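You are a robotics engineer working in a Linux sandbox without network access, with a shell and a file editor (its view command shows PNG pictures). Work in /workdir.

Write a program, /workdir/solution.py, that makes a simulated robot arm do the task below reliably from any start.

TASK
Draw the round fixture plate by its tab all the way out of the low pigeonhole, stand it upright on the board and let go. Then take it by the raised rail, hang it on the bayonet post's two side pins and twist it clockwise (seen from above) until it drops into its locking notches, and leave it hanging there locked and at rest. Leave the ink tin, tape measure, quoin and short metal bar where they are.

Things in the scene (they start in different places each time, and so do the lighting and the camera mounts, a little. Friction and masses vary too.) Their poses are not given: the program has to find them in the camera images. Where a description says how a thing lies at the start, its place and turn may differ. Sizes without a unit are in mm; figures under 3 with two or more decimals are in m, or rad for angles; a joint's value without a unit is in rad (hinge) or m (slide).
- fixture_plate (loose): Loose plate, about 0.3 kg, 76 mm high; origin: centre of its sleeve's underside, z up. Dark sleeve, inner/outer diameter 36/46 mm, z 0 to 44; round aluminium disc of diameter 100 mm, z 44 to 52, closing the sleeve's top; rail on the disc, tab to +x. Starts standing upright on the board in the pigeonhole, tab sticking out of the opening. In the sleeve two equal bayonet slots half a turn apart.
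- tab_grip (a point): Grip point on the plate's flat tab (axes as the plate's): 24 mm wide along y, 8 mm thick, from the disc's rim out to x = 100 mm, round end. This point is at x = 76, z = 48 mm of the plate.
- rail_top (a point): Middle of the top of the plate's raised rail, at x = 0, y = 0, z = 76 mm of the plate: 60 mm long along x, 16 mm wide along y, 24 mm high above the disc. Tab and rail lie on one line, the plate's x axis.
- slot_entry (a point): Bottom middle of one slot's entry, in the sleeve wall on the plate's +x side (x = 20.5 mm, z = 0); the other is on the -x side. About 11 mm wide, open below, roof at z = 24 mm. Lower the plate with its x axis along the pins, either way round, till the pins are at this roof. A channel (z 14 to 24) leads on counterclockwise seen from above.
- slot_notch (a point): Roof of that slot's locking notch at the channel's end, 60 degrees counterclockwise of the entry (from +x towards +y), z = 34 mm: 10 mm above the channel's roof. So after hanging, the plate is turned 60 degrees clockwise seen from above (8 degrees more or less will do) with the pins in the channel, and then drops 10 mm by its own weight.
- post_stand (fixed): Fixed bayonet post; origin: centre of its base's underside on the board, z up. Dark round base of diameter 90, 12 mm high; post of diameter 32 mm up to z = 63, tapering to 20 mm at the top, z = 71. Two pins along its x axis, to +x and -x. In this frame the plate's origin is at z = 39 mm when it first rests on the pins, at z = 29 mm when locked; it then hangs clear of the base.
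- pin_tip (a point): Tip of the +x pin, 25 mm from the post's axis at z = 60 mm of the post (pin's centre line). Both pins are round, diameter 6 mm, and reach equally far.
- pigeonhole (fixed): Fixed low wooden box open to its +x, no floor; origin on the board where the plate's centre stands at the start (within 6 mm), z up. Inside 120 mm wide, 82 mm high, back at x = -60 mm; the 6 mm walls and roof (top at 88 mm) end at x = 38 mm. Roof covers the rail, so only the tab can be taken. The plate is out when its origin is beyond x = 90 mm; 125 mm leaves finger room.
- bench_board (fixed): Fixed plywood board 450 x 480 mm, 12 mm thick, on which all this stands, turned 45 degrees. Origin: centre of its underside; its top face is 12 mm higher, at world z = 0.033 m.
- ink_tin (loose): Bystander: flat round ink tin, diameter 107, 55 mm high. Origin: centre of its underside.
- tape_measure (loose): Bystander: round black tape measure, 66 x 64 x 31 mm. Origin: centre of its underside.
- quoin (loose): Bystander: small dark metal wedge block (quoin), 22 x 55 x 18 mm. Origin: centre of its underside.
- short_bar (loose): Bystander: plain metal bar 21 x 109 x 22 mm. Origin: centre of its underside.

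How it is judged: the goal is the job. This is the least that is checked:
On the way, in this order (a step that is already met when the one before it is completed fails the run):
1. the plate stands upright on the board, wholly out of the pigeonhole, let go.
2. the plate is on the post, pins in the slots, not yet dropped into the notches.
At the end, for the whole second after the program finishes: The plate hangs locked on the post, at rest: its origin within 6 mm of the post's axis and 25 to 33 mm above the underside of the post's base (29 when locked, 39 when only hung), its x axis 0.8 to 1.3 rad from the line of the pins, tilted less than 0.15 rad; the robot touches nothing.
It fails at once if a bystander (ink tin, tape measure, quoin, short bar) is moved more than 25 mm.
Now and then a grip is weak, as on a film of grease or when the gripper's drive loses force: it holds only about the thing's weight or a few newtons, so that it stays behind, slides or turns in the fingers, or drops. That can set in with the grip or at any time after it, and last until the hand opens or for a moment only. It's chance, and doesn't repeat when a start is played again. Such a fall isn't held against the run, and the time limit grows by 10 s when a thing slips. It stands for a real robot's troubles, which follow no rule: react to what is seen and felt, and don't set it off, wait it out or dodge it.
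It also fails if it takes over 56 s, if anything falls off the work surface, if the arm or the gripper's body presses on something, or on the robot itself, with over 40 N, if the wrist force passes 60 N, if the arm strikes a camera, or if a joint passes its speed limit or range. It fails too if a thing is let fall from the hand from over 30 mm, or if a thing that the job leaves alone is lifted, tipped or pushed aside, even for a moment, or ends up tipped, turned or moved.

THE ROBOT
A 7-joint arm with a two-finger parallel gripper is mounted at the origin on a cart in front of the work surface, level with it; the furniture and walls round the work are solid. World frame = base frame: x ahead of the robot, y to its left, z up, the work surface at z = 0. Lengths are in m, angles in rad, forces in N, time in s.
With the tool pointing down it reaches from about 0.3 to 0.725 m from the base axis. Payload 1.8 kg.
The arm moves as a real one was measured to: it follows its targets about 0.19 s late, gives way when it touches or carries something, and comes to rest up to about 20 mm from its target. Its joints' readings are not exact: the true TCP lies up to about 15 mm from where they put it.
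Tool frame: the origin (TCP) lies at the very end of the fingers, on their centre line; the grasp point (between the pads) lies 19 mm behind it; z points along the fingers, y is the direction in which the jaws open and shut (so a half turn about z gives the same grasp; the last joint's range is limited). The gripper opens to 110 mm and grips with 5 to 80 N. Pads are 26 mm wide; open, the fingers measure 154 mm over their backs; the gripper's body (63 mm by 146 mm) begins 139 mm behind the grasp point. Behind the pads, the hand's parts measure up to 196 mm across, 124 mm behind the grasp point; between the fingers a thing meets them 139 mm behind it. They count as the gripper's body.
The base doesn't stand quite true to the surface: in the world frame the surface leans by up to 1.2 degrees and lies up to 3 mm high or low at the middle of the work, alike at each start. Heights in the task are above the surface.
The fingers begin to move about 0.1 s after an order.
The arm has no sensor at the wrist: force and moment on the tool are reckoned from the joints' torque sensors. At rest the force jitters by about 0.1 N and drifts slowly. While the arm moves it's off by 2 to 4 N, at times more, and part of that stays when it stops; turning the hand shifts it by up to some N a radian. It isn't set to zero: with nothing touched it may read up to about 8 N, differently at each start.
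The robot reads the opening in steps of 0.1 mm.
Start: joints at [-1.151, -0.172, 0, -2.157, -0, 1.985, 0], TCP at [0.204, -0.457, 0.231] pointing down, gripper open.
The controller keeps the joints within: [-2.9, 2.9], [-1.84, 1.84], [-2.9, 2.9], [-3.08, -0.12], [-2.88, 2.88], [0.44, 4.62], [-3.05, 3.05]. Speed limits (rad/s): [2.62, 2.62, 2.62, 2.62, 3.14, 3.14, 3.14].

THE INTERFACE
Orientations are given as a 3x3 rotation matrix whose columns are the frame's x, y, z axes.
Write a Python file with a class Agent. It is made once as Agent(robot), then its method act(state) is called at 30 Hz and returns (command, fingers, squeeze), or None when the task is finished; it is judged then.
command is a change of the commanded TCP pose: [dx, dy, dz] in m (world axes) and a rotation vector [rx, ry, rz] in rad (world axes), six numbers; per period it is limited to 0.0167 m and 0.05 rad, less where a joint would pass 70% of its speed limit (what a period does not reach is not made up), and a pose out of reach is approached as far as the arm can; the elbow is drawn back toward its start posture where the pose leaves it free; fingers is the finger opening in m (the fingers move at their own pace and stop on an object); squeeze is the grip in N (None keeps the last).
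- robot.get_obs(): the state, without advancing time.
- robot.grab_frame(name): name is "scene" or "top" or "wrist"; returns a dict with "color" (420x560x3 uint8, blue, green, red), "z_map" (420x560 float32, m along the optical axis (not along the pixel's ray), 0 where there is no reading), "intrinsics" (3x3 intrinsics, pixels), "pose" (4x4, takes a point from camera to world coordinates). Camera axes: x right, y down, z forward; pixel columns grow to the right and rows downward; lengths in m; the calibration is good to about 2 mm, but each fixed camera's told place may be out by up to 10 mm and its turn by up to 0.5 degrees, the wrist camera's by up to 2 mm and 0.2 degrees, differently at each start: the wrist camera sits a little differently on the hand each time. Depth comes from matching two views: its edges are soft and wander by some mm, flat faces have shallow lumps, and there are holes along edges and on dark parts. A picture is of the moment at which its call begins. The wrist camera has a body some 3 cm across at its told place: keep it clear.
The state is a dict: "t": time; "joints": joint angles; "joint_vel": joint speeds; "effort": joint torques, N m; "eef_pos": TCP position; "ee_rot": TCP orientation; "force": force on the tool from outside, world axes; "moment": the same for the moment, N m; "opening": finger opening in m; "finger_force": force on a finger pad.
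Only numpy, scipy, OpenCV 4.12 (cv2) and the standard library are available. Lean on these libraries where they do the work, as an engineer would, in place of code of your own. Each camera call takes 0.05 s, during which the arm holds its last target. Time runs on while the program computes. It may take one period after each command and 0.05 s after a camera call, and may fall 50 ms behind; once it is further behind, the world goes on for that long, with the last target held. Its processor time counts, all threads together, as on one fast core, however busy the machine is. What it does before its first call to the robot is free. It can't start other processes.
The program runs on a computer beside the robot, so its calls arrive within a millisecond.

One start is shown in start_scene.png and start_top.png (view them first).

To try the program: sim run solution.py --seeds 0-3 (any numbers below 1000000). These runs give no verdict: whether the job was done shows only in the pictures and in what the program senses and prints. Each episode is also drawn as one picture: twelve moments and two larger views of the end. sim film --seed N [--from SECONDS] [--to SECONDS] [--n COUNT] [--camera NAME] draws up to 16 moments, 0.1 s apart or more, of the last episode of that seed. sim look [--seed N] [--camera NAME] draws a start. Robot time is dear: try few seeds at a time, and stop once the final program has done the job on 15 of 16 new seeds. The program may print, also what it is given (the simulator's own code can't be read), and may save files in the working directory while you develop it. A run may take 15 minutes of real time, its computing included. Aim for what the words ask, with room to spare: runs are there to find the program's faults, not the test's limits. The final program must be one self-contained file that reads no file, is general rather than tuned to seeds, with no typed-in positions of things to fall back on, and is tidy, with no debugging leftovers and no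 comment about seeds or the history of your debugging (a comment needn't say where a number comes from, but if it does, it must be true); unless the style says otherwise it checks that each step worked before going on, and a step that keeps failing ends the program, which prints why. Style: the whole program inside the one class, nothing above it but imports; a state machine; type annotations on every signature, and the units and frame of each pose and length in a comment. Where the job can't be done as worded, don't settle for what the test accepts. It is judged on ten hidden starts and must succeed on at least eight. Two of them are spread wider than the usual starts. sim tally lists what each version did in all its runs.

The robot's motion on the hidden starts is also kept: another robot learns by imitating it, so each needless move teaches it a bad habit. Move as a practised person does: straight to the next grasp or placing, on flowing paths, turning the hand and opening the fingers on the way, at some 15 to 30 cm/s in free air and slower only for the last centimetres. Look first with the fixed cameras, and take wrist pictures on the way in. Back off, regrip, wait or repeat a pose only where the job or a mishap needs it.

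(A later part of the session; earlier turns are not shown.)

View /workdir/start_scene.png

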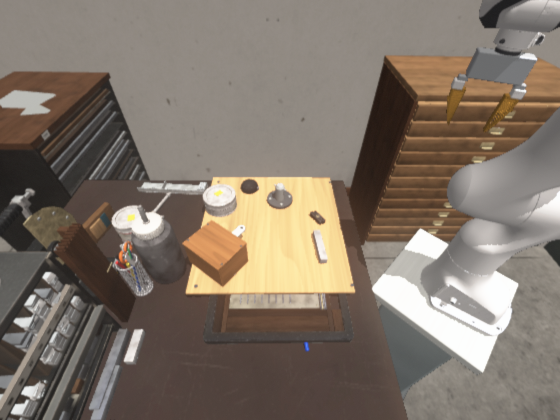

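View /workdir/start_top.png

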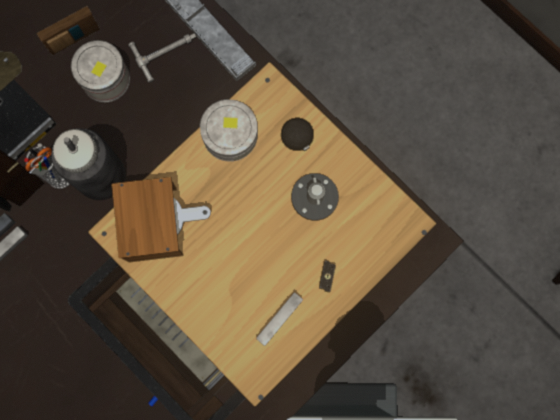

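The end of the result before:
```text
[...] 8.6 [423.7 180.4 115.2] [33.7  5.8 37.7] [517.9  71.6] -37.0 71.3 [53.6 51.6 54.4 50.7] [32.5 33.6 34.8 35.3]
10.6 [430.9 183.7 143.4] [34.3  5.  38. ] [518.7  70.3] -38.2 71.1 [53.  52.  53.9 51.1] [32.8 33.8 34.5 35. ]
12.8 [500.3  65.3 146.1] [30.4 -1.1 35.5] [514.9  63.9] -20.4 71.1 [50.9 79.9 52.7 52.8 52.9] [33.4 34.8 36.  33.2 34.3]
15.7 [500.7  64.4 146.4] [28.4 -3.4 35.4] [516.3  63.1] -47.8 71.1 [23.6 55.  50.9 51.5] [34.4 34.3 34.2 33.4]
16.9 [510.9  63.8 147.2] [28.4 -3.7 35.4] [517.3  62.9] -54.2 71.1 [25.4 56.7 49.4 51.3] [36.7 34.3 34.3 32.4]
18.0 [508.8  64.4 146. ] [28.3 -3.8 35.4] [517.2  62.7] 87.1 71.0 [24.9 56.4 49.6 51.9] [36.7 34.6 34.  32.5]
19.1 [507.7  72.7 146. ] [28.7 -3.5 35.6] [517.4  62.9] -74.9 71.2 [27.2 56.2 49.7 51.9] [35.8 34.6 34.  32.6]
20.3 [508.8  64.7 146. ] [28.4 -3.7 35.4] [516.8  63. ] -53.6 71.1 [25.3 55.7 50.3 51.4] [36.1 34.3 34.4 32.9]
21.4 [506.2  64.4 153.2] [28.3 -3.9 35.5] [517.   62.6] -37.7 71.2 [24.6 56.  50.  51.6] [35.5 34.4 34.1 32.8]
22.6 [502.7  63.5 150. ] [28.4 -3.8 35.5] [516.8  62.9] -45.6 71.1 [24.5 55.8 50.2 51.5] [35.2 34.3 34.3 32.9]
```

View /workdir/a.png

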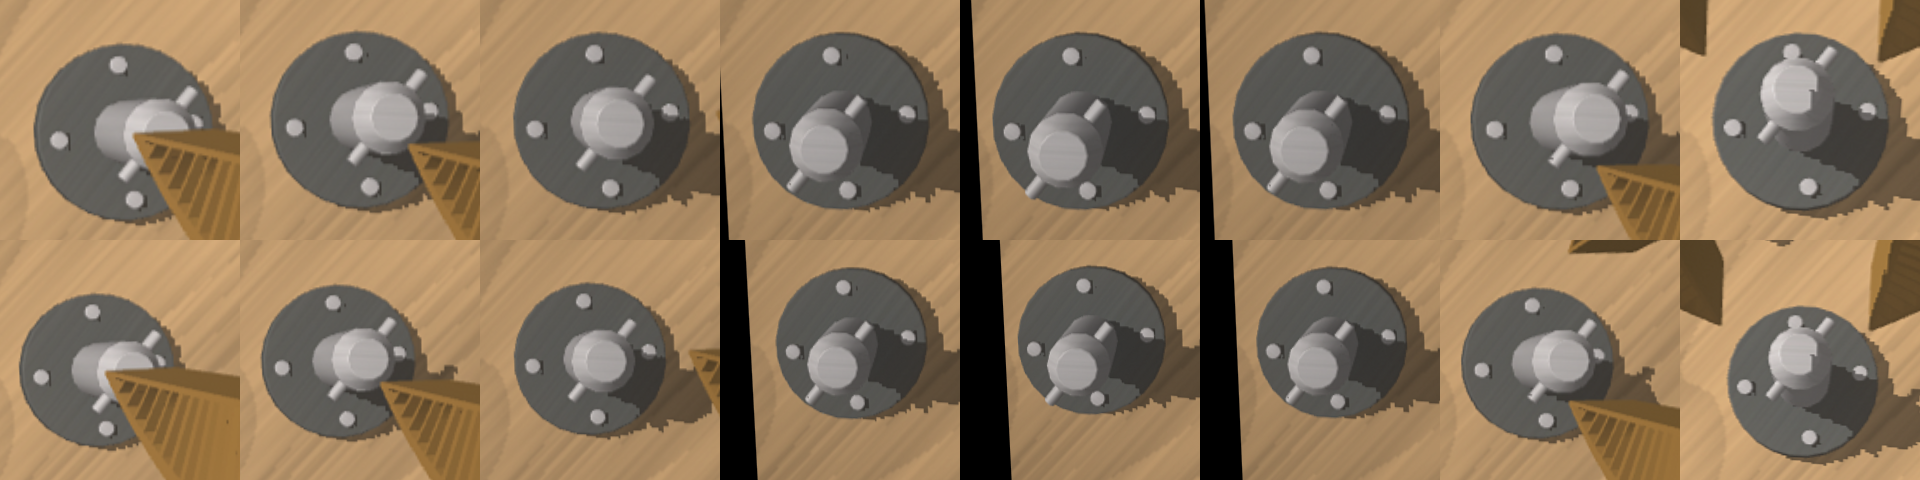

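```bash
cd /workdir; cat > solution.py <<'E'
from dataclasses import dataclass
from typing import Any, Callable, Generator, Optional

import cv2
import numpy as np
from scipy import ndimage, optimize
from scipy.spatial.transform import Rotation


class Agent:
    """Draws the fixture plate out of its pigeonhole and locks it on the bayonet post.

    Units: m, rad, s and N throughout.
    World frame: the robot's base frame, as the joint readings give it.
    Board frame: x and y along the board (close to the world's), h above its top face.
    A "pose" is [x, y, h, yaw] in the board frame unless its comment names another frame.

    The joint readings err differently from place to place, so every wrist picture ties the
    board frame to the world frame anew, by the board's plane and by the pigeonhole or the post.

    Each state is a generator that yields once per control period and returns the next state:
    survey > reach_tab > draw > release > reach_rail > carry > hang > twist > let_go > done.
    A step that did not work leads to recover, which looks for the plate and rejoins the chain.
    """

    Steps = Generator[None, None, Any]

    # Plate, m in the plate's frame.
    SLEEVE_R = 0.023
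    DISC_R = 0.050
    DISC_BOTTOM = 0.044
    DISC_TOP = 0.052
    RAIL_TOP = 0.076
    TAB_WIDTH = 0.024
    RAIL_WIDTH = 0.016
    # TCP poses in the plate's frame (m, rad); the half turn puts the wrist camera over the disc.
    TAB_GRIP = np.array([0.076, 0.0, 0.037, np.pi])
    RAIL_GRIP = np.array([0.0, 0.0, 0.056, np.pi])
    # Post, m in the post's frame.
    BASE_R = 0.045
    BASE_TOP = 0.012
    POST_TOP = 0.071
    HUNG_H = 0.039  # plate's origin with the pins in the channel
    LOCKED_H = 0.029  # plate's origin with the pins in the notches
    CARRY_H = 0.083  # plate's origin while it passes over the post
    TWIST = np.radians(60.0)  # rad, clockwise
    # Pigeonhole, m in the pigeonhole's frame.
    CEILING = 0.082
    ROOF_TOP = 0.088
    ROOF_FRONT = 0.038
    OUT_X = 0.090  # the plate is out with its origin beyond this
    BOARD_Z = 0.033  # m, world frame: nominal height of the board's top face
    # Robot.
    LAG = 0.17  # s by which the arm follows its target
    SPEED = 0.28  # m/s in free air
    TURN_SPEED = 1.2  # rad/s
    WRIST_RANGE = 2.8  # rad, usable range of the last joint
    OPENING = 0.046  # m between the fingers before a grip
    SQUEEZE = 60.0  # N
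    BUMP = 22.0  # N of unexpected force that stops a move
    MAX_TRIES = 4  # per state

    @dataclass
    class View:
        """One picture with its depth in the board frame."""

        color: np.ndarray  # blue, green, red
        xy: np.ndarray  # m, board frame, per pixel
        h: np.ndarray  # m above the board, per pixel; NaN for holes and for the hand
        projection: np.ndarray  # 3x4, board frame (m) to pixels
        eye: np.ndarray  # m, board frame: the camera's place

    def __init__(self, robot: Any) -> None:
        cv2.setNumThreads(1)
        self.robot = robot
        self.obs = robot.get_obs()
        self.clock = 0.0  # s of motion time
        # Board frame in the world frame: x, y, z of its origin (m), slopes dz/dx and dz/dy.
        self.board = np.array([0.0, 0.0, self.BOARD_Z, 0.0, 0.0])
        self.board_smooth = self.board.copy()  # the same, low-passed for steering
        self.box = np.zeros(4)  # pose of the pigeonhole
        self.post = np.zeros(4)  # pose of the post
        self.plate = np.zeros(4)  # pose of the plate, as last seen
        self.grip = np.zeros(4)  # pose of the TCP in the held plate's frame
        self.pin_votes = np.zeros(360)  # evidence for a pin, per degree of board-frame bearing
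        self.bolt_votes = np.zeros(360)  # the same for the bolts of the post's base
        self.clouds: list[np.ndarray] = []  # m, board frame; the fixed camera's comes first
        self.start = np.zeros(4)  # TCP pose to which the strokes are added
        self.strokes: list[tuple[float, float, Callable[[float], np.ndarray]]] = []
        self.target_pos = self.obs["eef_pos"].copy()  # m, world frame: commanded TCP
        self.target_rot = Rotation.from_matrix(self.obs["ee_rot"])  # world frame
        self.integral = np.zeros(6)  # m and rad, world axes
        self.firm = np.ones(6)  # per world axis: 1 corrects errors, 0 gives way
        self.force_zero = self.obs["force"].copy()  # N, world axes
        self.fingers = self.OPENING  # m
        self.tries: dict[str, int] = {}
        self.trouble = ""
        self.states = {state.__name__: state for state in (
            self.survey, self.reach_tab, self.draw, self.release, self.reach_rail,
            self.carry, self.hang, self.twist, self.let_go, self.recover)}
        self.state = "survey"
        self.steps = self.survey()

    def act(self, state: dict) -> Optional[tuple[np.ndarray, float, float]]:
        """Advances the state machine by one period."""
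        before = self.clock
        self.sense(state)
        while True:
            try:
                next(self.steps)
                break
            except StopIteration as end:
                self.state = end.value
            if self.state == "done":
                print("Done: the plate hangs locked on the post.")
                return None
            self.tries[self.state] = self.tries.get(self.state, 0) + 1
            if self.state == "failed" or self.tries[self.state] > self.MAX_TRIES:
                print(f"Giving up: {self.trouble}.")
                return None
            self.steps = self.states[self.state]()
        self.sense(self.robot.get_obs())
        return self.steer(self.clock - before), self.fingers, self.SQUEEZE

    def sense(self, obs: dict) -> None:
        """Takes in a reading; a long computation pauses the motion rather than skipping it."""
        self.clock += min(obs["t"] - self.obs["t"], 0.07)
        self.obs = obs

    def setback(self, trouble: str, state: str = "recover") -> str:
        """Notes what went wrong and names the state that deals with it."""
        self.trouble = trouble
        print(f"{self.obs['t']:.1f} s, {self.state}: {trouble}")
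        return state

    # ------------------------------------------------------------------ states

    def survey(self) -> Steps:
        """Finds board, pigeonhole, plate and post with a fixed camera."""
        for camera in ("top", "scene"):
            view = self.look(camera)
            box, post = self.find_box(view), self.find_post(view)
            if box is not None and post is not None:
                self.box, self.plate, self.post = box, box.copy(), post
                self.clouds = [self.surface_points(view, 0.012)]
                self.board_smooth = self.board.copy()
                self.halt()
                return "reach_tab"
            yield
        return self.setback("pigeonhole or post not found", "survey")

    def reach_tab(self) -> Steps:
        """Swoops onto the tab, measuring post, pigeonhole and plate on the way."""
        way = self.way_to(self.compose(self.plate, self.TAB_GRIP))
        drop = min(0.075, -way[2])  # m left for the last, steep part
        travel = self.move(way + [0, 0, drop, 0])
        self.move([0, 0, -drop, 0], 1.1, delay=max(travel - 0.45, 0.0))
        seen, due = False, 0.0
        while self.time_left() > 0.35:
            hand = self.hand()
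            near = min(np.linalg.norm((hand - thing)[:2]) for thing in (self.post, self.box))
            if near < 0.22 and self.clock >= due:
                seen |= self.study_scene()
                self.amend(self.compose(self.plate, self.TAB_GRIP))
                due = self.clock + 0.3
            if self.bumped():
                return self.setback("the hand met something on its way to the tab")
            yield
        if not seen or not (yield from self.arrive(0.002)):
            return self.setback("the tab was not reached")
        return "draw"

    def draw(self) -> Steps:
        """Grips the tab and leads the plate out, just off the board, to a free spot."""
        self.fingers = 0.0
        yield
        plan = self.plan_draw()
        if plan is None:
            return self.setback("there is no free way out of the pigeonhole", "failed")
        if not (yield from self.close_on(self.TAB_WIDTH)):
            return self.setback("the fingers missed the tab")
        self.grip = self.TAB_GRIP.copy()
        self.grip[2] = self.hand()[2]

        def hand_at(u: float) -> np.ndarray:
            """TCP pose at the share u of the way."""
            plate = self.draw_path(plan[:, None], np.array([u]), origin)[0, 0]
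            return self.compose(self.compose(box, plate), self.grip)

        box, origin = self.box.copy(), self.relative(self.box, self.plate)
        first = hand_at(0.0)
        extent = np.abs(np.diff([hand_at(u) for u in np.linspace(0, 1, 12)], axis=0)).sum(axis=0)
        duration = 0.6 + max(np.linalg.norm(extent[:3]) / 0.13, extent[3] / 0.7)
        skim = 0.002  # m above the board
        self.move([0, 0, self.grip[2] + skim - self.goal()[2], 0], 0.3)
        self.strokes.append((self.clock, duration, lambda u: hand_at(u) - first))
        self.move([0, 0, -skim, 0], 0.3, delay=duration - 0.3)
        due = self.clock + 0.5
        while self.time_left() > 0.0:
            if self.bumped() or not self.holds(self.TAB_WIDTH):
                self.plate = self.held_plate()
                return self.setback("the tab slipped or the plate jammed")
            if self.clock >= due and self.relative(box, self.held_plate())[0] < 0.07:
                self.anchor(self.box, self.see_box(self.look("wrist"), self.box))
                due = self.clock + 0.3
            yield
        yield from self.arrive(0.002)
        self.plate = self.held_plate()
        return "release"

    def release(self) -> Steps:
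        """Lets go of the tab and checks that the plate stands clear of the pigeonhole."""
        yield from self.open_fingers()
        plate = self.see_plate(self.look("wrist"), self.plate)
        if plate is None or abs(plate[2]) > 0.005:
            return self.setback("the plate does not stand where it was put")
        self.plate = plate
        return "reach_rail" if self.is_out() else self.setback("the plate is not yet out")

    def reach_rail(self) -> Steps:
        """Hops over the disc's rim and down onto the rail, and grips it."""
        way = self.way_to(self.compose(self.plate, self.RAIL_GRIP))
        rise = max(way[2] + 0.012, 0.0)  # m
        self.move([0, 0, rise, 0], 0.5)
        travel = 0.2 + self.move(way * [1, 1, 0, 1], delay=0.2)
        self.move([0, 0, way[2] - rise, 0], delay=travel - 0.4)
        yield from self.coast(0.55)
        plate = self.see_plate(self.look("wrist"), self.plate)
        if plate is not None:
            self.plate[:3] = plate[:3]
            self.amend(self.compose(self.plate, self.RAIL_GRIP))
        if not (yield from self.arrive(0.0015)):
            return self.setback("the rail was not reached")
        if not (yield from self.close_on(self.RAIL_WIDTH)):
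            return self.setback("the fingers missed the rail")
        self.grip = self.RAIL_GRIP.copy()
        self.measure_grip(self.look("wrist"))
        return "twist" if self.is_on_post() else "carry"

    def carry(self) -> Steps:
        """Arcs over to the post, turning the slots to the pins, and centres on the post's base."""
        self.post[3] = self.pin_bearing()
        above = self.post + [0, 0, self.CARRY_H, 0]
        way = self.way_to(self.compose(above, self.grip))
        self.move([0, 0, way[2], 0], 0.8)
        self.move(way * [1, 1, 0, 1], max(self.pace(way), 1.1), delay=0.42)
        due = self.clock + 0.45
        while self.time_left() > 0.0:
            if self.bumped() or not self.holds(self.RAIL_WIDTH):
                self.plate = self.held_plate()
                return self.setback("the plate slipped from the fingers or met something")
            if self.clock >= due:
                view = self.look("wrist")
                self.measure_grip(view)
                self.anchor(self.post, self.see_post(view))
                due = self.clock + 0.3
            yield
        yield from self.arrive(0.002)
        return "hang"

    def hang(self) -> Steps:
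        """Lowers the sleeve over the post until the slots' roofs rest on the pins."""
        self.force_zero = self.obs["force"].copy()
        self.move(self.way_to(self.compose(self.post + [0, 0, self.HUNG_H, 0], self.grip)), 1.1)
        while self.time_left() > -0.5 and self.held_plate()[2] > self.HUNG_H + 0.001:
            if self.held_plate()[2] < self.POST_TOP - 0.003:
                self.firm[:2] = 0.0
            if self.push()[2] > 10.0:
                break
            yield
        if self.held_plate()[2] > self.HUNG_H + 0.004:
            return self.setback("the sleeve did not go down over the pins", "failed")
        return "twist"

    def twist(self) -> Steps:
        """Turns the plate to the channels' end and lets it sink into the notches."""
        turn = self.wrap(self.post[3] - self.TWIST - self.goal()[3], np.pi)
        duration = self.move([0, 0, 0, turn])
        self.move([0, 0, 0.001, 0], 0.3)
        yield from self.arrive(0.004)
        self.move([0, 0, self.LOCKED_H - self.HUNG_H, 0], 0.45)
        while self.time_left() > 0.0 and self.push()[2] < 8.0:
            yield
        return "let_go"

    def let_go(self) -> Steps:
        """Opens, rises clear of the rail and checks that the plate has dropped into the lock."""
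        self.plate = self.held_plate()
        yield from self.open_fingers()
        self.move([0, 0, 0.05, 0])
        yield from self.coast(0.1)
        plate = self.see_plate(self.look("wrist"), self.plate)
        if plate is None:
            return self.setback("the plate is not on the post")
        self.plate = plate
        return "done" if self.is_locked() else self.setback("the plate has not locked")

    def recover(self) -> Steps:
        yield
        return "failed"

    # ------------------------------------------------------------------ checks

    def is_out(self) -> bool:
        return self.relative(self.box, self.plate)[0] > self.OUT_X + 0.003

    def is_on_post(self) -> bool:
        off_axis = np.linalg.norm((self.plate - self.post)[:2])  # m
        return off_axis < 0.012 and self.LOCKED_H - 0.005 < self.plate[2] < self.HUNG_H + 0.005

    def is_locked(self) -> bool:
        return self.is_on_post() and abs(self.plate[2] - self.LOCKED_H) < 0.003

    def holds(self, width: float) -> bool:
        """Whether the fingers are closed on something of this width (m)."""
        return abs(self.obs["opening"] - width) < 0.006

    def push(self) -> np.ndarray:
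        """Force on the tool since it was last zeroed (N, world axes)."""
        return self.obs["force"] - self.force_zero

    def bumped(self) -> bool:
        return np.linalg.norm(self.push()) > self.BUMP

    # ------------------------------------------------------------------ geometry

    @staticmethod
    def wrap(angle: Any, period: float = 2 * np.pi) -> Any:
        """The angle (rad) nearest zero that is equal to this one modulo the period."""
        return (angle + period / 2) % period - period / 2

    @staticmethod
    def compose(frame: np.ndarray, pose: np.ndarray) -> np.ndarray:
        """Takes a pose (m, rad) given in `frame` to the frame in which `frame` is given."""
        c, s = np.cos(frame[3]), np.sin(frame[3])
        return frame + [c * pose[0] - s * pose[1], s * pose[0] + c * pose[1], pose[2], pose[3]]

    @staticmethod
    def local(frame: np.ndarray, points: np.ndarray) -> tuple[np.ndarray, np.ndarray]:
        """The x and y (m) in `frame` of points given in the same frame as `frame` itself."""
        c, s = np.cos(frame[3]), np.sin(frame[3])
        x, y = points[..., 0] - frame[0], points[..., 1] - frame[1]
        return c * x + s * y, c * y - s * x

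    def relative(self, frame: np.ndarray, pose: np.ndarray) -> np.ndarray:
        """The pose (m, rad) as seen in `frame`: the inverse of compose."""
        return np.array([*self.local(frame, pose), pose[2] - frame[2], self.wrap(pose[3] - frame[3])])

    @staticmethod
    def board_axes(board: np.ndarray) -> Rotation:
        """Orientation of the board frame in the world frame."""
        return Rotation.from_rotvec([board[4], -board[3], 0.0])

    @staticmethod
    def rectangle(x: np.ndarray, y: np.ndarray, half_x: float, half_y: float) -> np.ndarray:
        """Signed distance (m) from a rectangle round the origin."""
        dx, dy = np.abs(x) - half_x, np.abs(y) - half_y
        return np.hypot(np.maximum(dx, 0), np.maximum(dy, 0)) + np.minimum(np.maximum(dx, dy), 0)

    def roof_outline(self, x: np.ndarray, y: np.ndarray) -> np.ndarray:
        """Signed distance from the roof (m, pigeonhole's frame)."""
        return self.rectangle(x + 0.014, y, 0.052, 0.066)

    def plate_outline(self, x: np.ndarray, y: np.ndarray) -> np.ndarray:
        """Signed distance from disc and tab (m, plate's frame)."""
        tab = np.hypot(x - np.clip(x, 0.0, 0.088), y) - self.TAB_WIDTH / 2
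        return np.minimum(np.hypot(x, y) - self.DISC_R, tab)

    def rail_outline(self, x: np.ndarray, y: np.ndarray) -> np.ndarray:
        """Signed distance from the rail (m, plate's frame)."""
        return self.rectangle(x, y, 0.030, self.RAIL_WIDTH / 2)

    # ------------------------------------------------------------------ motion

    def hand(self) -> np.ndarray:
        """Measured pose of the TCP."""
        to_board = self.board_axes(self.board).inv()
        x_axis = to_board.apply(self.obs["ee_rot"][:, 0])
        place = to_board.apply(self.obs["eef_pos"] - self.board[:3])
        return np.append(place, np.arctan2(x_axis[1], x_axis[0]))

    def held_plate(self) -> np.ndarray:
        """Pose of the plate if it still sits in the hand as last measured."""
        return self.compose(self.hand(), self.relative(self.grip, np.zeros(4)))

    def reference(self, time: float) -> np.ndarray:
        """TCP pose at this time (s): the sum of strokes that overlap into one flowing path."""
        pose = self.start.copy()
        for begin, duration, curve in self.strokes:
            t = min(max(time - begin, 0.0), duration)
            ramp = min(0.6, duration / 2)  # s of speeding up, and of slowing down
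            rising, falling = min(t, ramp), max(t - duration + ramp, 0.0)
            wave = ramp / np.pi * (np.sin(np.pi * rising / ramp) - np.sin(np.pi * falling / ramp))
            pose += curve((t - (rising + falling + wave) / 2) / (duration - ramp))
        return pose

    def goal(self) -> np.ndarray:
        """TCP pose at which the strokes end."""
        return self.reference(np.inf)

    def way_to(self, pose: np.ndarray) -> np.ndarray:
        """Change of pose (m, rad, board axes) from the present goal to this TCP pose."""
        way = pose - self.goal()
        way[3] = self.wrap(way[3])
        if abs(way[3]) > 2.0:
            # Near a half turn, go the way round that suits the last joint.
            here = self.hand()
            swing = self.wrap(np.arctan2(pose[1], pose[0]) - np.arctan2(here[1], here[0]))
            joint = self.obs["joints"][6] + swing - way[3]
            way[3] += joint - self.wrap(joint)
        return way

    def pace(self, way: np.ndarray) -> float:
        """Time (s) that this change of pose (m, rad) takes in free air."""
        return 0.55 + max(np.linalg.norm(way[:3]) / self.SPEED, abs(way[3]) / self.TURN_SPEED)

    def move(self, way: Any, duration: Optional[float] = None, delay: float = 0.0) -> float:
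        """Adds a straight stroke (m, rad, board axes) and returns its duration (s)."""
        way = np.array(way, float)
        duration = duration or self.pace(way)
        self.strokes.append((self.clock + delay, duration, lambda u: u * way))
        return duration

    def amend(self, pose: np.ndarray) -> None:
        """Bends the running motion so that it ends at this TCP pose."""
        self.move(self.way_to(pose), float(np.clip(self.time_left() - self.LAG, 0.25, 0.6)))

    def halt(self) -> None:
        """Drops all strokes and holds the hand where it is."""
        self.start, self.strokes = self.hand(), []
        self.move(np.zeros(4), 0.01)

    def time_left(self) -> float:
        """Time (s) until the arm should have finished its strokes; negative afterwards."""
        return max(begin + duration for begin, duration, _ in self.strokes) + self.LAG - self.clock

    def coast(self, left: float) -> Steps:
        """Follows the strokes until only this time (s) is left of them, or the hand bumps."""
        while self.time_left() > left and not self.bumped():
            yield

    def arrive(self, tolerance: float) -> Steps:
        """Follows the strokes to within the tolerance (m); tells whether the hand got there."""
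        yield from self.coast(0.1)
        while not self.bumped():
            error = self.way_to(self.hand())
            miss = max(np.linalg.norm(error[:3] * self.firm[:3]) / tolerance, abs(error[3]) / 0.02)
            if miss < 1.0 or self.time_left() < -0.7:
                return miss < 3.0
            yield
        return False

    def close_on(self, width: float) -> Steps:
        """Closes the fingers; tells whether they stopped on something of this width (m)."""
        self.fingers = 0.0
        deadline = self.clock + 0.9
        while self.clock < deadline and self.obs["finger_force"] < 0.6 * self.SQUEEZE:
            yield
        return self.holds(width)

    def open_fingers(self) -> Steps:
        self.fingers = self.OPENING
        deadline = self.clock + 0.8
        while self.clock < deadline and self.obs["opening"] < self.OPENING - 0.012:
            yield

    def steer(self, dt: float) -> np.ndarray:
        """Command (m, rad, world axes) that leads the arm's lag and overcomes its friction."""
        while len(self.strokes) > 1 and sum(self.strokes[0][:2]) < self.clock - self.LAG - 1.0:
            self.start = self.start + self.strokes.pop(0)[2](1.0)
        self.board_smooth += (self.board - self.board_smooth) * min(dt / 0.15, 1.0)
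        axes = self.board_axes(self.board_smooth)
        poses = np.array([self.reference(self.clock), self.reference(self.clock - self.LAG)])
        lead_pos, due_pos = axes.apply(poses[:, :3]) + self.board_smooth[:3]
        lead_rot, due_rot = axes * Rotation.from_euler("xz", [[np.pi, yaw] for yaw in poses[:, 3]])
        turn_error = (due_rot * Rotation.from_matrix(self.obs["ee_rot"]).inv()).as_rotvec()
        error = np.append(due_pos - self.obs["eef_pos"], turn_error) * self.firm
        bound = np.repeat([0.025, 0.12], 3)
        self.integral = np.clip(self.integral + 4.0 * error * dt, -bound, bound)
        trim = 1.0 * error + self.integral
        step = lead_pos + trim[:3] - self.target_pos
        turn = (Rotation.from_rotvec(trim[3:]) * lead_rot * self.target_rot.inv()).as_rotvec()
        step /= max(1.0, np.linalg.norm(step) / 0.016)
        turn /= max(1.0, np.linalg.norm(turn) / 0.049)
        self.target_pos = self.target_pos + step
        self.target_rot = Rotation.from_rotvec(turn) * self.target_rot
        return np.append(step, turn)

    # ------------------------------------------------------------------ vision

    def look(self, camera: str) -> View:
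        """Takes a picture, refits the board's plane to it and gives it in the board frame."""
        obs = self.robot.get_obs()
        frame = self.robot.grab_frame(camera)
        depth, intrinsics, to_world = frame["z_map"], frame["intrinsics"], frame["pose"]
        rows, columns = np.ogrid[:depth.shape[0], :depth.shape[1]]
        points = cv2.merge([  # m, camera frame
            depth * np.float32((columns - intrinsics[0, 2]) / intrinsics[0, 0]),
            depth * np.float32((rows - intrinsics[1, 2]) / intrinsics[1, 1]), depth])
        valid = depth > 0
        if camera == "wrist":
            to_tool = obs["ee_rot"].T @ np.c_[to_world[:3, :3], to_world[:3, 3] - obs["eef_pos"]]
            x, y, z = cv2.split(cv2.transform(points, to_tool))  # m, tool frame
            finger = (z < -0.021) & (np.abs(x) < 0.02) & (np.abs(y) < obs["opening"] / 2 + 0.03)
            tip = (z < 0.001) & (np.abs(x) < 0.016) & (np.abs(np.abs(y) - obs["opening"] / 2 - 0.006) < 0.008)
            hand = valid & (finger | tip | (z < -0.07))
            valid &= cv2.dilate(np.uint8(hand), np.ones((7, 7))) == 0
        sparse = np.s_[::5, ::5]
        wood = valid[sparse] & (self.woodiness(frame["color"][sparse]) > 0.15)
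        self.fit_board(points[sparse][wood] @ to_world[:3, :3].T + to_world[:3, 3])
        axes = self.board_axes(self.board).as_matrix()
        to_board = axes.T @ np.c_[to_world[:3, :3], to_world[:3, 3] - self.board[:3]]
        cloud = cv2.transform(points, to_board)
        projection = intrinsics @ to_board[:, :3].T @ np.c_[np.eye(3), -to_board[:, 3]]
        return self.View(frame["color"], cloud[..., :2], np.where(valid, cloud[..., 2], np.nan),
                         projection, to_board[:, 3])

    @staticmethod
    def woodiness(color: np.ndarray) -> np.ndarray:
        """Excess of red over blue: high on wood, in light or shade, and near zero on metal."""
        blue, red = np.float32(color[..., 0]), np.float32(color[..., 2])
        return (red - blue) / (red + blue + 10.0)

    def fit_board(self, points: np.ndarray) -> None:
        """Refits the board frame's height and slopes to these points (m, world frame)."""
        design = np.c_[np.ones(len(points)), points[:, :2] - self.board[:2]]
        height = points[:, 2] - design @ self.board[2:]
        near = np.abs(height) < 0.025
        if near.sum() < 400:
            return
        change = np.array([np.median(height[near]), 0.0, 0.0])
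        for band in (0.008, 0.004, 0.0025):
            on = np.abs(height - design @ change) < band
            # The ridge keeps the slopes where only a small patch of board is in sight.
            change = np.linalg.solve(design[on].T @ design[on] + np.diag([1e-6, 0.2, 0.2]),
                                     design[on].T @ height[on])
        self.board[2:] += change

    def anchor(self, landmark: np.ndarray, seen: Optional[np.ndarray]) -> np.ndarray:
        """Shifts the board frame so that a fixed thing, seen at this pose, is at its known one.

        Returns the shift (m, board axes), to be taken off other poses from the same picture.
        """
        shift = np.zeros(4) if seen is None else (seen - landmark) * [1, 1, 0, 0]
        self.board[:3] += self.board_axes(self.board).apply(shift[:3])
        return shift

    def blobs(self, view: View, mask: np.ndarray) -> list[np.ndarray]:
        """The points (m, board frame) of each sizeable connected patch of the mask."""
        count, labels, stats, _ = cv2.connectedComponentsWithStats(np.uint8(mask))
        return [view.xy[labels == i] for i in range(1, count) if stats[i, cv2.CC_STAT_AREA] > 40]

    def find_box(self, view: View) -> Optional[np.ndarray]:
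        """Pose of the pigeonhole: a roof of the right height and size with the tab before it."""
        tab_level = view.xy[np.abs(view.h - self.DISC_TOP) < 0.014]
        best, most = None, 20
        for points in self.blobs(view, np.abs(view.h - self.ROOF_TOP) < 0.012):
            centre, sides, degrees = cv2.minAreaRect(points)
            if np.abs(np.sort(sides) - [0.104, 0.132]).max() > 0.02:
                continue
            yaw = np.radians(degrees + 90.0 * (sides[0] > sides[1]))
            for facing in (yaw, yaw - np.pi):
                pose = self.compose(np.array([*centre, 0.0, facing]), np.array([0.014, 0, 0, 0]))
                x, y = self.local(pose, tab_level)
                tab = np.sum(self.rectangle(x - self.TAB_GRIP[0], y, 0.02, 0.02) < 0)
                tab -= np.sum(self.rectangle(x - self.TAB_GRIP[0], np.abs(y) - 0.035, 0.01, 0.01) < 0)
                if tab > most:
                    best, most = pose, tab
        return best

    def find_post(self, view: View) -> Optional[np.ndarray]:
        """Pose of the post, less its yaw: a slim peak of the right height amid a low base."""
        best, least = None, 0.016
        for points in self.blobs(view, view.h > self.POST_TOP - 0.016):
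            if np.ptp(points, axis=0).max() > 0.06:
                continue
            centre = points.mean(axis=0)
            radius = np.hypot(view.xy[..., 0] - centre[0], view.xy[..., 1] - centre[1])
            radius[np.isnan(view.h)] = np.inf
            peak, base = view.h[radius < 0.008], view.h[np.abs(radius - 0.035) < 0.005]
            if peak.size and base.size:
                misfit = abs(np.median(peak) - self.POST_TOP) + abs(np.median(base) - self.BASE_TOP)
                if misfit < least:
                    best, least = np.array([*centre, 0.0, 0.0]), misfit
        return best

    @staticmethod
    def brink(view: View, level: float) -> np.ndarray:
        """Points (m, board frame) where a face at this height (m) ends above something lower."""
        face = np.uint8(np.abs(view.h - level) < 0.006)
        lower = cv2.dilate(np.uint8(view.h < level - 0.014), np.ones((7, 7)))
        return view.xy[(face > cv2.erode(face, np.ones((3, 3)))) & (lower > 0)]

    def fit_outlines(self, view: View, guess: np.ndarray,
                     faces: list[tuple[float, Callable]]) -> Optional[np.ndarray]:
        """Pose near the guess at which faces, each (height in m, outline), match the depth."""
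        edges = []
        for level, outline in faces:
            points = self.brink(view, guess[2] + level)
            edges.append((outline, points[np.abs(outline(*self.local(guess, points))) < 0.022][::2]))
        if len(edges[0][1]) < 40:
            return None

        def misfit(change: np.ndarray) -> np.ndarray:
            """Residuals (m) for a change of x, y, yaw and of the width of the edges' blur."""
            pose = guess + [change[0], change[1], 0.0, change[2]]
            gaps = [outline(*self.local(pose, points)) - change[3] for outline, points in edges]
            return np.concatenate([*gaps, change * [0.1, 0.1, 0.01, 3.0]])

        fit = optimize.least_squares(misfit, np.zeros(4), loss="soft_l1", f_scale=0.001,
                                     x_scale=[0.01, 0.01, 0.2, 0.01], ftol=1e-4, max_nfev=25)
        if np.mean(np.abs(fit.fun) < 0.003) < 0.7 or abs(fit.x[3]) > 0.004:
            return None
        return guess + [fit.x[0], fit.x[1], 0.0, fit.x[2]]

    @staticmethod
    def sample(view: View, image: np.ndarray, centre: np.ndarray, radii: np.ndarray, level: Any) -> np.ndarray:
        """The image on rings (m) round a board-frame centre at a height (m); a row per degree."""
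        bearing = np.radians(np.arange(360))[:, None]
        x, y = centre[0] + radii * np.cos(bearing), centre[1] + radii * np.sin(bearing)
        pixels = np.stack(np.broadcast_arrays(x, y, level, 1.0), axis=-1) @ view.projection.T
        return cv2.remap(image, np.float32(pixels[..., :2] / pixels[..., 2:]), None,
                         cv2.INTER_LINEAR, borderValue=np.nan)

    def fit_rim(self, view: View, guess: np.ndarray, radius: float,
                bottom: float, top: float) -> Optional[np.ndarray]:
        """Pose of a metal disc (m, its own frame) near the guess, by its colour edge on the wood."""
        bearing = np.radians(np.arange(360))
        rays = np.c_[np.cos(bearing), np.sin(bearing)]
        # Where the disc's side faces the camera, the edge against the wood is the lower one.
        level = guess[2] + np.where(rays @ (view.eye - guess[:3])[:2] > radius, bottom, top)[:, None]
        radii = radius + np.arange(-0.02, 0.02, 0.0005)
        wood = self.woodiness(self.sample(view, view.color, guess, radii, level))
        height = self.sample(view, view.h, guess, radii, level)
        inside, outside = np.roll(height, 7, axis=1), np.roll(height, -7, axis=1)
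        plausible = (np.abs(inside - guess[2] - top) < 0.007) & (outside < inside - 0.003)
        edge = ndimage.gaussian_filter1d(wood, 2.0, axis=1, order=1)
        peaks = edge * (plausible & (edge == ndimage.maximum_filter1d(edge, 9, axis=1)))
        found = peaks.max(axis=1) > 0.015
        points = (rays * radii[peaks.argmax(axis=1), None])[found]  # m from the guess
        if len(points) < 50:
            return None
        fit = optimize.least_squares(lambda centre: np.linalg.norm(points - centre, axis=1) - radius,
                                     np.zeros(2), loss="soft_l1", f_scale=0.0004, x_scale=0.01)
        if np.sum(np.abs(fit.fun) < 0.001) < max(50, 0.6 * len(points)):
            return None
        return guess + [*fit.x, 0.0, 0.0]

    def see_box(self, view: View, guess: np.ndarray) -> Optional[np.ndarray]:
        """Pose of the pigeonhole near the guess, if its roof's front and a side are in sight."""
        box = self.fit_outlines(view, guess, [(self.ROOF_TOP, self.roof_outline)])
        if box is None:
            return None
        x, y = self.local(box, self.brink(view, self.ROOF_TOP))
        on = np.abs(self.roof_outline(x, y)) < 0.004
        front, sides = on & (x > 0.03) & (np.abs(y) < 0.06), on & (x < 0.03) & (np.abs(y) > 0.06)
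        return box if front.sum() > 80 and sides.sum() > 25 else None

    def see_post(self, view: View) -> Optional[np.ndarray]:
        """Pose of the post, by the rim of its base."""
        return self.fit_rim(view, self.post, self.BASE_R, 0.0, self.BASE_TOP)

    def see_plate(self, view: View, guess: np.ndarray) -> Optional[np.ndarray]:
        """Pose of the plate near the guess, if it is upright."""
        x, y = self.local(guess, view.xy[::3, ::3])
        lift = view.h[::3, ::3] - self.DISC_TOP
        lift = lift[(self.plate_outline(x, y) < 0) & (self.rail_outline(x, y) > 0.004)
                    & (np.abs(lift - guess[2]) < 0.02)]
        if lift.size < 40:
            return None
        guess = np.array([guess[0], guess[1], np.median(lift), guess[3]])
        plate = self.fit_outlines(view, guess, [(self.DISC_TOP, self.plate_outline),
                                                (self.RAIL_TOP, self.rail_outline)])
        if plate is None:
            return None
        centred = self.fit_rim(view, plate, self.DISC_R, self.DISC_BOTTOM, self.DISC_TOP)
        return plate if centred is None else centred

    def measure_grip(self, view: View) -> bool:
        """Measures where the rail sits in the fingers, which themselves set its direction."""
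        plate = self.see_plate(view, self.held_plate())
        if plate is not None:
            plate[3] = self.held_plate()[3]
            self.grip = self.relative(plate, self.hand())
        return plate is not None

    def study_scene(self) -> bool:
        """Refines all poses with one wrist picture; tells whether the tab was in it."""
        view = self.look("wrist")
        post, box = self.see_post(view), self.see_box(view, self.box)
        plate = None
        if post is not None:
            self.vote_on_pins(view, post)
        if box is None:
            shift = self.anchor(self.post, post)
        else:
            shift = self.anchor(self.box, box)
            self.box[3] += 0.5 * (box[3] - self.box[3])
            plate = self.fit_outlines(view, self.plate + shift, [(self.DISC_TOP, self.plate_outline)])
            if plate is not None:
                self.plate = plate - shift
            if post is not None:
                self.post = post - shift
        if box is not None or post is not None:
            self.clouds.append(self.surface_points(view, 0.005) - shift[:3])
        return plate is not None

    def vote_on_pins(self, view: View, post: np.ndarray) -> None:
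        """Adds this picture's evidence on the bearings of the pins and of the base's bolts."""
        height = self.sample(view, view.h, post, np.linspace(0.019, 0.024, 6), 0.061)
        self.pin_votes += np.mean(np.abs(height - 0.058) < 0.009, axis=1)
        ring = np.linspace(0.032, 0.036, 5)  # m, radii across the bolts' heads
        blue = self.sample(view, view.color, post, ring, 0.015)[..., 0].mean(axis=1)
        in_sight = np.any(self.sample(view, view.h, post, ring, 0.015) < 0.02, axis=1)
        if in_sight.any():
            self.bolt_votes += in_sight & (blue > 1.4 * np.median(blue[in_sight]))

    def pin_bearing(self) -> float:
        """Yaw (rad, board frame) for the plate along the pins that needs the least turning."""
        pins = ndimage.gaussian_filter1d(np.sqrt(self.pin_votes).reshape(2, 180).sum(axis=0), 5, mode="wrap")
        bolts = ndimage.gaussian_filter1d(self.bolt_votes.reshape(4, 90).sum(axis=0), 4, mode="wrap")
        yaw = np.radians(pins.argmax())
        # The four bolts lie diagonally to the pins and farther out, so they give a finer angle.
        finer = self.wrap(np.radians(bolts.argmax() + 45) - yaw, np.pi / 2)
        if bolts.max() > 1.0 and abs(finer) < 0.25:
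            yaw += finer
        held = self.held_plate()[3]
        turn = self.wrap(yaw - held, np.pi)
        joint = self.obs["joints"][6] - turn
        if joint < -self.WRIST_RANGE:
            turn -= np.pi
        elif joint + self.TWIST > self.WRIST_RANGE:
            turn += np.pi
        return held + turn

    # ------------------------------------------------------------------ planning

    @staticmethod
    def surface_points(view: View, roughness: float) -> np.ndarray:
        """Points (m, board frame) off the blurred edges, where heights vary by less (m) than this."""
        height = np.nan_to_num(view.h, nan=-1.0)
        level = (cv2.morphologyEx(height, cv2.MORPH_GRADIENT, np.ones((3, 3))) < roughness)[::2, ::2]
        level &= height[::2, ::2] > -0.05
        return np.c_[view.xy[::2, ::2][level], height[::2, ::2][level]]

    def map_bystanders(self) -> Callable:
        """Gives the gap (m) to the nearest bystander as a function of place (m, pigeonhole's frame)."""
        cell, size, corner = 0.002, 220, np.array([-0.04, -0.22])  # m, cells, m
        height = np.full((size, size), np.nan)
        # The wrist camera's sharper points replace the fixed camera's wherever there are any.
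        for points, blur in ((self.clouds[0], 0.014), (np.vstack(self.clouds[1:][-8:]), 0.005)):
            x, y = self.local(self.box, points)
            index = np.int32(np.round((np.c_[x, y] - corner) / cell))
            keep = np.all((index >= 0) & (index < size), axis=1)
            points, index, x, y = points[keep], index[keep], x[keep], y[keep]
            fixed = (self.roof_outline(x, y) < blur) | (np.hypot(*self.local(self.post, points)) < self.BASE_R + blur)
            other = (self.plate_outline(*self.local(self.plate, points)) > blur + 0.005) | (points[:, 2] < 0.034)
            cells = np.ravel_multi_index(index[other].T, height.shape)
            count = np.bincount(cells, minlength=height.size)
            total = np.bincount(cells, np.where(fixed, 0.0, points[:, 2])[other], height.size)
            height.flat[count > 0] = total[count > 0] / count[count > 0]
        nearest = ndimage.distance_transform_edt(np.isnan(height), return_distances=False, return_indices=True)
        height = cv2.medianBlur(np.float32(height[tuple(nearest)]), 5)
        labels, count = ndimage.label(np.abs(height) > 0.007)  # beyond the board's edge is taken, too
        tops = np.append(-np.inf, ndimage.maximum(height, labels, np.arange(1, count + 1)))[labels]
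        layers = []
        for taken in ((labels > 0) & (tops < 0.026), (tops >= 0.026) & (tops < 0.038), tops >= 0.038):
            if taken.any():
                field = ndimage.distance_transform_edt(~taken) - ndimage.distance_transform_edt(taken)
                layers.append((np.float32((field - 0.5) * cell), max(tops[taken].max(), 0.022)))

        def gap(x: np.ndarray, y: np.ndarray, bottom: np.ndarray, radius: float) -> np.ndarray:
            """Gap to an upright cylinder with this axis, underside and radius."""
            rows, columns = np.float32((x - corner[0]) / cell), np.float32((y - corner[1]) / cell)
            least = np.ones_like(x)
            for field, top in layers:
                beside = cv2.remap(field, columns, rows, cv2.INTER_LINEAR, borderMode=cv2.BORDER_REPLICATE)
                least = np.minimum(least, np.maximum(beside - radius, bottom - top))
            return least

        return gap

    @staticmethod
    def draw_path(plans: np.ndarray, u: np.ndarray, origin: np.ndarray) -> np.ndarray:
        """Plate poses (m, rad, pigeonhole's frame) per plan and share u of the way from the origin.

        A plan is a column: x, y, yaw of three Bezier points, then height and onset of a hop.
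        """
        weights = np.stack([3 * u * (1 - u) ** 2, 3 * u ** 2 * (1 - u), u ** 3])
        x, y, yaw = (plans[i:9:3].T @ weights + origin[axis] * (1 - u) ** 3 for i, axis in enumerate((0, 1, 3)))
        hop, onset = np.maximum(plans[9, :, None], 0.0), plans[10, :, None]
        h = hop * np.sin(np.pi * np.maximum(u - onset, 0.0) / (1 - onset)) ** 2
        return np.stack([x, y, h, yaw], axis=-1)

    def plan_draw(self) -> Optional[np.ndarray]:
        """The shortest way out (see draw_path) that keeps plate and fingers clear of everything."""
        origin, post = self.relative(self.box, self.plate), self.relative(self.box, self.post)
        post[3] = self.pin_bearing() - self.box[3]
        bystander_gap = self.map_bystanders()
        u = np.linspace(0.0, 1.0, 21)
        # Upright cylinders round sleeve, disc, tab and fingers: x, y, underside, radius (m, plate's frame).
        parts = [(0.0, 0.0, 0.0, self.SLEEVE_R), (0.0, 0.0, self.DISC_BOTTOM, self.DISC_R),
                 (0.088, 0.0, self.DISC_BOTTOM, 0.012), (0.076, 0.018, 0.037, 0.018), (0.076, -0.018, 0.037, 0.018)]

        def gaps(path: np.ndarray) -> tuple[np.ndarray, np.ndarray]:
            """Least gaps (m) to the fixed things and to the bystanders at each pose."""
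            x, y, h, yaw = np.float32(np.moveaxis(path, -1, 0))
            c, s = np.cos(yaw), np.sin(yaw)
            fixed = np.maximum(x - 0.031 - self.ROOF_FRONT, 0.01 - 2 * h)  # rail under the roof
            loose = np.ones_like(x)
            for along, across, underside, radius in parts:
                px, py, bottom = x + c * along - s * across, y + s * along + c * across, h + underside
                loose = np.minimum(loose, bystander_gap(px, py, bottom, radius))
                qx, qy = self.local(np.float32(post), np.stack([px, py], axis=-1))
                to_axis = np.hypot(qx, qy)
                to_pins = np.hypot(np.maximum(np.abs(qx) - 0.022, 0.0), qy) - 0.003
                gap = np.minimum(to_axis - 0.016, to_pins) - radius
                if underside == 0.0:
                    other = np.maximum(to_axis - self.BASE_R - radius, bottom - self.BASE_TOP)
                elif along == 0.0:
                    wall = np.hypot(np.maximum(px - self.ROOF_FRONT, 0.0), np.abs(py) - 0.061) - 0.001
                    other = np.minimum(wall - radius, np.maximum(px - self.ROOF_FRONT - radius,
                                                                 self.CEILING - self.DISC_TOP - h))
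                else:
                    other = self.roof_outline(px, py) - radius
                fixed = np.minimum(fixed, np.minimum(gap, other))
            return fixed, loose

        def cost(plans: np.ndarray) -> np.ndarray:
            """Length of the way (m) plus penalties for tight gaps and for ending near the roof."""
            path = self.draw_path(plans, u, origin)
            fixed, loose = gaps(path)
            tight = np.maximum(0.009 - fixed, 0.0) ** 2 + np.maximum(0.014 - loose, 0.0) ** 2
            steps = np.diff(path, axis=1) * [1.0, 1.0, 3.0, 0.07]
            length = np.sqrt((len(u) - 1) * np.sum(steps ** 2, axis=(1, 2)))
            short = self.OUT_X - path[:, -1, 0]
            return (length + 6000 * tight.mean(axis=1) + 2000 * tight[:, -1]
                    + 3 * np.maximum(short + 0.03, 0.0) + 25 * np.maximum(short + 0.012, 0.0))

        straight = np.append(np.linspace(origin, [self.OUT_X + 0.03, 0, 0, origin[3]], 4)[1:, [0, 1, 3]], [0, 0.5])
        fixed, loose = gaps(self.draw_path(straight[:, None], u, origin))
        if loose.min() > 0.014 and fixed.min() > min(fixed[0, 0], 0.009) - 0.001 and fixed[0, -1] > 0.012:
            return straight
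        bounds = [(0.0, 0.15), (-0.06, 0.06), (-1.2, 1.2), (0.02, 0.2), (-0.12, 0.12), (-1.5, 1.5),
                  (self.OUT_X + 0.007, 0.22), (-0.14, 0.14), (-1.3, 1.3), (-0.04, 0.045), (0.2, 0.7)]
        plan = optimize.differential_evolution(
            cost, bounds, popsize=12, maxiter=110, recombination=0.9, tol=0.003,
            vectorized=True, updating="deferred", polish=False, rng=np.random.default_rng(0)).x
        fixed, loose = gaps(self.draw_path(plan[:, None], u, origin))
        return plan if fixed.min() > -0.004 and loose[0, 2:].min() > 0.0 else None
E
cat > wrap.txt <<'E'

import pickle, time as _t
_Base = Agent
class Agent(_Base):
    def __init__(s, robot):
        s._fr=[]; s._log=[]; s._last=None; s._ev=[]; s._extra={}
        class R:
            def get_obs(_): return robot.get_obs()
            def grab_frame(_, n):
                o=robot.get_obs(); f=robot.grab_frame(n); s._fr.append((n,s.state,o,f,dict(board=s.board.copy(),box=s.box.copy(),post=s.post.copy(),plate=s.plate.copy(),grip=s.grip.copy()))); return f
        super().__init__(R())
    def _f(s,p): return 'None' if p is None else '[%.1f %.1f %.1f %.1f]'%(p[0]*1e3,p[1]*1e3,p[2]*1e3,np.degrees(p[3]))
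    def _e(s,*a): s._ev.append('%.2f %s '%(s.obs['t'],s.state)+' '.join(map(str,a)))
    def see_post(s,v):
        r=super().see_post(v); s._e('post',s._f(r),'board',np.round(s.board*1e3,1)); return r
    def see_box(s,*a):
        r=super().see_box(*a); s._e('box',s._f(r),'plate',s._f(s.plate)); return r
    def see_plate(s,v,g):
        r=super().see_plate(v,g); s._e('plate',s._f(r),'guess',s._f(g)); return r
    def plan_draw(s):
        s._extra=dict(clouds=list(s.clouds),box=s.box.copy(),post=s.post.copy(),plate=s.plate.copy(),pin_votes=s.pin_votes.copy(),bolt_votes=s.bolt_votes.copy())
        t=_t.process_time(); r=super().plan_draw(); s._e('plan',None if r is None else np.round(r,3),'%.2fs'%(_t.process_time()-t)); return r
    def act(s, st):
        try: o=super().act(st)
        except Exception:
            import traceback; print(traceback.format_exc()); o=None
        if s.state!=s._last: s._last=s.state; s._e('ENTER hand',s._f(s.hand()),'grip',s._f(s.grip)); s._tl=getattr(s,'_tl','')+' %s@%.1f'%(s.state,st['t'])
        s._log.append((s.obs,s.state,s.hand(),s.reference(s.clock-s.LAG),s.push(),s.integral.copy(),None if o is None else o[0]))
        if o is None or st['t']>54:
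            fn='/workdir/d/r_%d.pkl'%int(abs(s._fr[0][3]['pose'][0,3])*1e8)
            print(s._tl); print('final rel post',s._f(s.relative(s.post,s.plate)))
            pickle.dump((s._log,s._fr,s._ev,s._extra),open(fn,'wb')); print(fn); return None
        return o
E
cat > go.sh <<'E'
cat solution.py wrap.txt $2 > dev.py
sim run dev.py --seeds $1 | awk '/^seed/{s=$2; sub(":","",s)} /r_.*pkl/{system("mv "$1" d/r"s".pkl"); next} /printed:/{next} {sub(/\(forces smoothed.*limit\)/,""); print}'
E
cat > ev.py <<'E'
import pickle,sys,numpy as np
np.set_printoptions(precision=1,suppress=True,linewidth=200,floatmode='fixed')
log,fr,ev,ex=pickle.load(open(f'd/r{sys.argv[1]}.pkl','rb'))
if len(sys.argv)==2: print('\n'.join(ev))
else:
    a,b,k=map(float,sys.argv[2:5]);S=np.array([1e3,1e3,1e3,57.3])
    for o,st,h,r,p,I,c in [l for l in log if a<=l[0]['t']<=b][::int(k)]:
        e=h-r;e[3]=(e[3]+np.pi)%(2*np.pi)-np.pi
        print('%.2f'%o['t'],st,h*S,'e',e*S,'F',p,'Mz %.2f op %.1f ff %.1f'%(o['moment'][2],o['opening']*1e3,o['finger_force']))
E
python3 -c "import scipy;print(scipy.__version__)"; bash go.sh 1; python3 ev.py 1; python3 ev.py 1 0 30 4
```

```text
1.16.1
seed 1: ran (5.53 s)
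  peaks : {'wrist_N': 16.35, 'joint_speed': 0.34}
    4.2 s, reach_tab: the tab was not reached
    Giving up: the tab was not reached.
     reach_tab@0.0 recover@4.2 failed@4.2
    final rel post [-80.8 319.1 0.0 -71.0]
seed 1 drawn, picture: /workdir/pics/film_34_1.png
1 run
0.05 reach_tab ENTER hand [204.7 -454.7 208.2 -65.9] grip [0.0 0.0 0.0 0.0]
2.15 reach_tab post [574.5 81.2 0.0 0.0] board [ 0.   0.  24.1 23.  -9.4]
2.15 reach_tab box None plate [488.5 418.2 0.0 -73.2]
2.47 reach_tab post None board [ 16.4 -19.5  23.9  27.2  -7.9]
2.47 reach_tab box None plate [488.5 418.2 0.0 -73.2]
2.78 reach_tab post [565.7 97.9 0.0 0.0] board [ 16.4 -19.5  22.6  32.3  -3.8]
2.78 reach_tab box None plate [488.5 418.2 0.0 -73.2]
3.10 reach_tab post [560.5 104.3 0.0 0.0] board [ 24.1 -22.3  21.5  35.8  -1.8]
3.10 reach_tab box [480.0 420.4 0.0 -70.3] plate [488.5 418.2 0.0 -73.2]
3.42 reach_tab post [571.7 101.4 0.0 0.0] board [ 15.6 -20.1  19.   39.6   1.6]
3.42 reach_tab box [491.8 419.5 0.0 -70.3] plate [485.9 419.2 0.0 -70.3]
3.73 reach_tab post None board [ 18.9 -18.8  18.3  40.8   3.7]
3.73 reach_tab box [490.3 418.4 0.0 -70.7] plate [485.9 418.8 0.0 -70.2]
4.05 reach_tab post None board [ 20.8 -18.6  18.2  39.5   3. ]
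4.05 reach_tab box [485.5 418.7 0.0 -70.6] plate [488.0 417.8 0.0 -71.0]
4.20 recover ENTER hand [498.1 371.3 23.8 111.0] grip [0.0 0.0 0.0 0.0]
4.23 failed ENTER hand [498.8 367.2 20.7 110.4] grip [0.0 0.0 0.0 0.0]
0.05 reach_tab [ 204.7 -454.7  208.2  -66.0] e [-0.0  0.0 -0.0 -0.0] F [-0.1 -0.0  0.1] Mz -0.04 op 110.5 ff 0.0
0.18 reach_tab [ 204.6 -454.7  208.1  -66.0] e [-0.0 -0.0 -0.0 -0.0] F [ 0.1  0.1 -0.1] Mz -0.03 op 105.7 ff 0.0
0.32 reach_tab [ 204.6 -454.6  207.8  -65.9] e [-0.8 -1.8 -0.1 -0.3] F [0.2 0.3 0.1] Mz -0.03 op 59.4 ff 0.0
0.45 reach_tab [ 206.4 -451.7  206.0  -64.3] e [-2.8 -8.9 -0.8 -0.9] F [-0.5  0.1  1.1] Mz -0.02 op 46.8 ff 0.0
0.58 reach_tab [ 214.5 -435.5  201.1  -60.1] e [ -3.0 -14.5  -3.1  -1.4] F [-0.0 -1.7 -0.9] Mz 0.05 op 46.0 ff 0.0
0.72 reach_tab [ 232.7 -399.2  198.3  -53.2] e [ 3.0 -9.8 -2.1 -1.3] F [-0.1 -0.6 -1.7] Mz -0.07 op 46.0 ff 0.0
0.85 reach_tab [ 250.6 -352.8  199.7  -44.9] e [ 7.5  1.5  3.6 -0.7] F [2.9 1.4 1.0] Mz 0.01 op 46.0 ff 0.0
0.98 reach_tab [ 256.1 -312.1  198.7  -37.1] e [-0.4  7.0  6.8 -0.4] F [2.0 3.5 1.7] Mz 0.07 op 46.0 ff 0.0
1.12 reach_tab [ 260.1 -282.7  190.5  -29.8] e [-9.9  1.1  2.9 -0.7] F [ 0.7  2.9 -0.3] Mz 0.17 op 46.0 ff 0.0
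1.25 reach_tab [ 276.4 -252.2  180.2  -22.1] e [-7.0 -3.6 -3.2 -0.7] F [ 0.7  1.6 -0.2] Mz 0.14 op 46.0 ff 0.0
1.38 reach_tab [ 301.1 -213.8  174.9  -14.0] e [ 4.2 -0.4 -4.2 -0.1] F [3.5 3.5 0.3] Mz 0.18 op 46.0 ff 0.0
1.52 reach_tab [ 319.2 -175.1  174.4   -6.1] e [ 8.8  3.0 -0.6  0.2] F [3.9 4.4 0.3] Mz 0.18 op 46.0 ff 0.0
1.65 reach_tab [ 324.2 -142.5  173.3    1.3] e [ 0.4  0.5  2.6 -0.1] F [1.4 4.5 0.5] Mz 0.19 op 46.0 ff 0.0
1.78 reach_tab [ 328.1 -110.2  169.2    8.6] e [-9.2 -2.5  2.7 -0.4] F [-0.5  4.5  0.1] Mz 0.25 op 46.0 ff 0.0
1.92 reach_tab [343.9 -74.6 164.0  16.4] e [-6.9 -2.1  1.7 -0.2] F [0.8 4.4 1.1] Mz 0.20 op 46.0 ff 0.0
2.05 reach_tab [362.1 -36.4 157.1  24.3] e [-2.2  0.8 -0.9  0.1] F [ 1.9  6.0 -0.7] Mz 0.24 op 46.0 ff 0.0
2.23 reach_tab [366.5  27.7 144.1  34.6] e [-16.2  16.5  -8.1  -0.0] F [2.0 6.8 0.1] Mz 0.29 op 46.0 ff 0.0
2.37 reach_tab [383.3  51.6 144.4  40.8] e [-12.9   5.2  -3.6  -1.5] F [-1.6  6.6 -1.6] Mz 0.33 op 46.0 ff 0.0
2.55 reach_tab [423.8  83.8 150.0  52.8] e [  9.1 -11.1   7.9   0.1] F [1.2 6.3 1.9] Mz 0.37 op 46.0 ff 0.0
2.68 reach_tab [433.6 123.4 141.9  60.1] e [ 5.4 -6.7  4.1 -0.2] F [-0.4  5.7  0.6] Mz 0.38 op 46.0 ff 0.0
2.87 reach_tab [434.4 187.8 123.8  71.3] e [-12.3   9.2  -8.3   0.5] F [-1.7  8.7 -0.5] Mz 0.38 op 46.0 ff 0.0
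3.00 reach_tab [448.5 218.8 123.1  78.2] e [-11.7   5.0  -4.8  -0.2] F [-4.6  7.9 -2.2] Mz 0.38 op 46.0 ff 0.0
3.18 reach_tab [501.5 252.5 132.8  89.2] e [22.8 -9.7 10.8  0.3] F [-1.9  6.3  2.1] Mz 0.42 op 46.0 ff 0.0
3.32 reach_tab [511.2 283.5 123.0  95.3] e [ 19.4 -13.0   5.1  -0.9] F [-1.3  5.3  2.2] Mz 0.40 op 46.0 ff 0.0
3.50 reach_tab [491.8 344.8  98.0 105.9] e [-13.6  12.9 -14.5   1.3] F [-3.5  9.8 -3.7] Mz 0.26 op 46.0 ff 0.0
3.63 reach_tab [492.3 375.4  96.4 110.0] e [-17.9  31.0  -8.5   1.7] F [-7.7 11.9 -2.3] Mz 0.38 op 46.0 ff 0.0
3.82 reach_tab [528.3 343.3 101.2 110.7] e [16.7 -4.2 15.8  1.0] F [-2.5  6.8  1.0] Mz 0.34 op 46.0 ff 0.0
3.95 reach_tab [534.6 318.4  84.9 110.0] e [ 23.0 -29.1  17.4   0.2] F [-1.1  2.4  2.5] Mz 0.30 op 46.0 ff 0.0
4.13 reach_tab [510.5 354.6  38.7 110.9] e [-1.5  7.8 -8.2  1.4] F [-3.4  6.1 -1.0] Mz 0.32 op 46.0 ff 0.0
```

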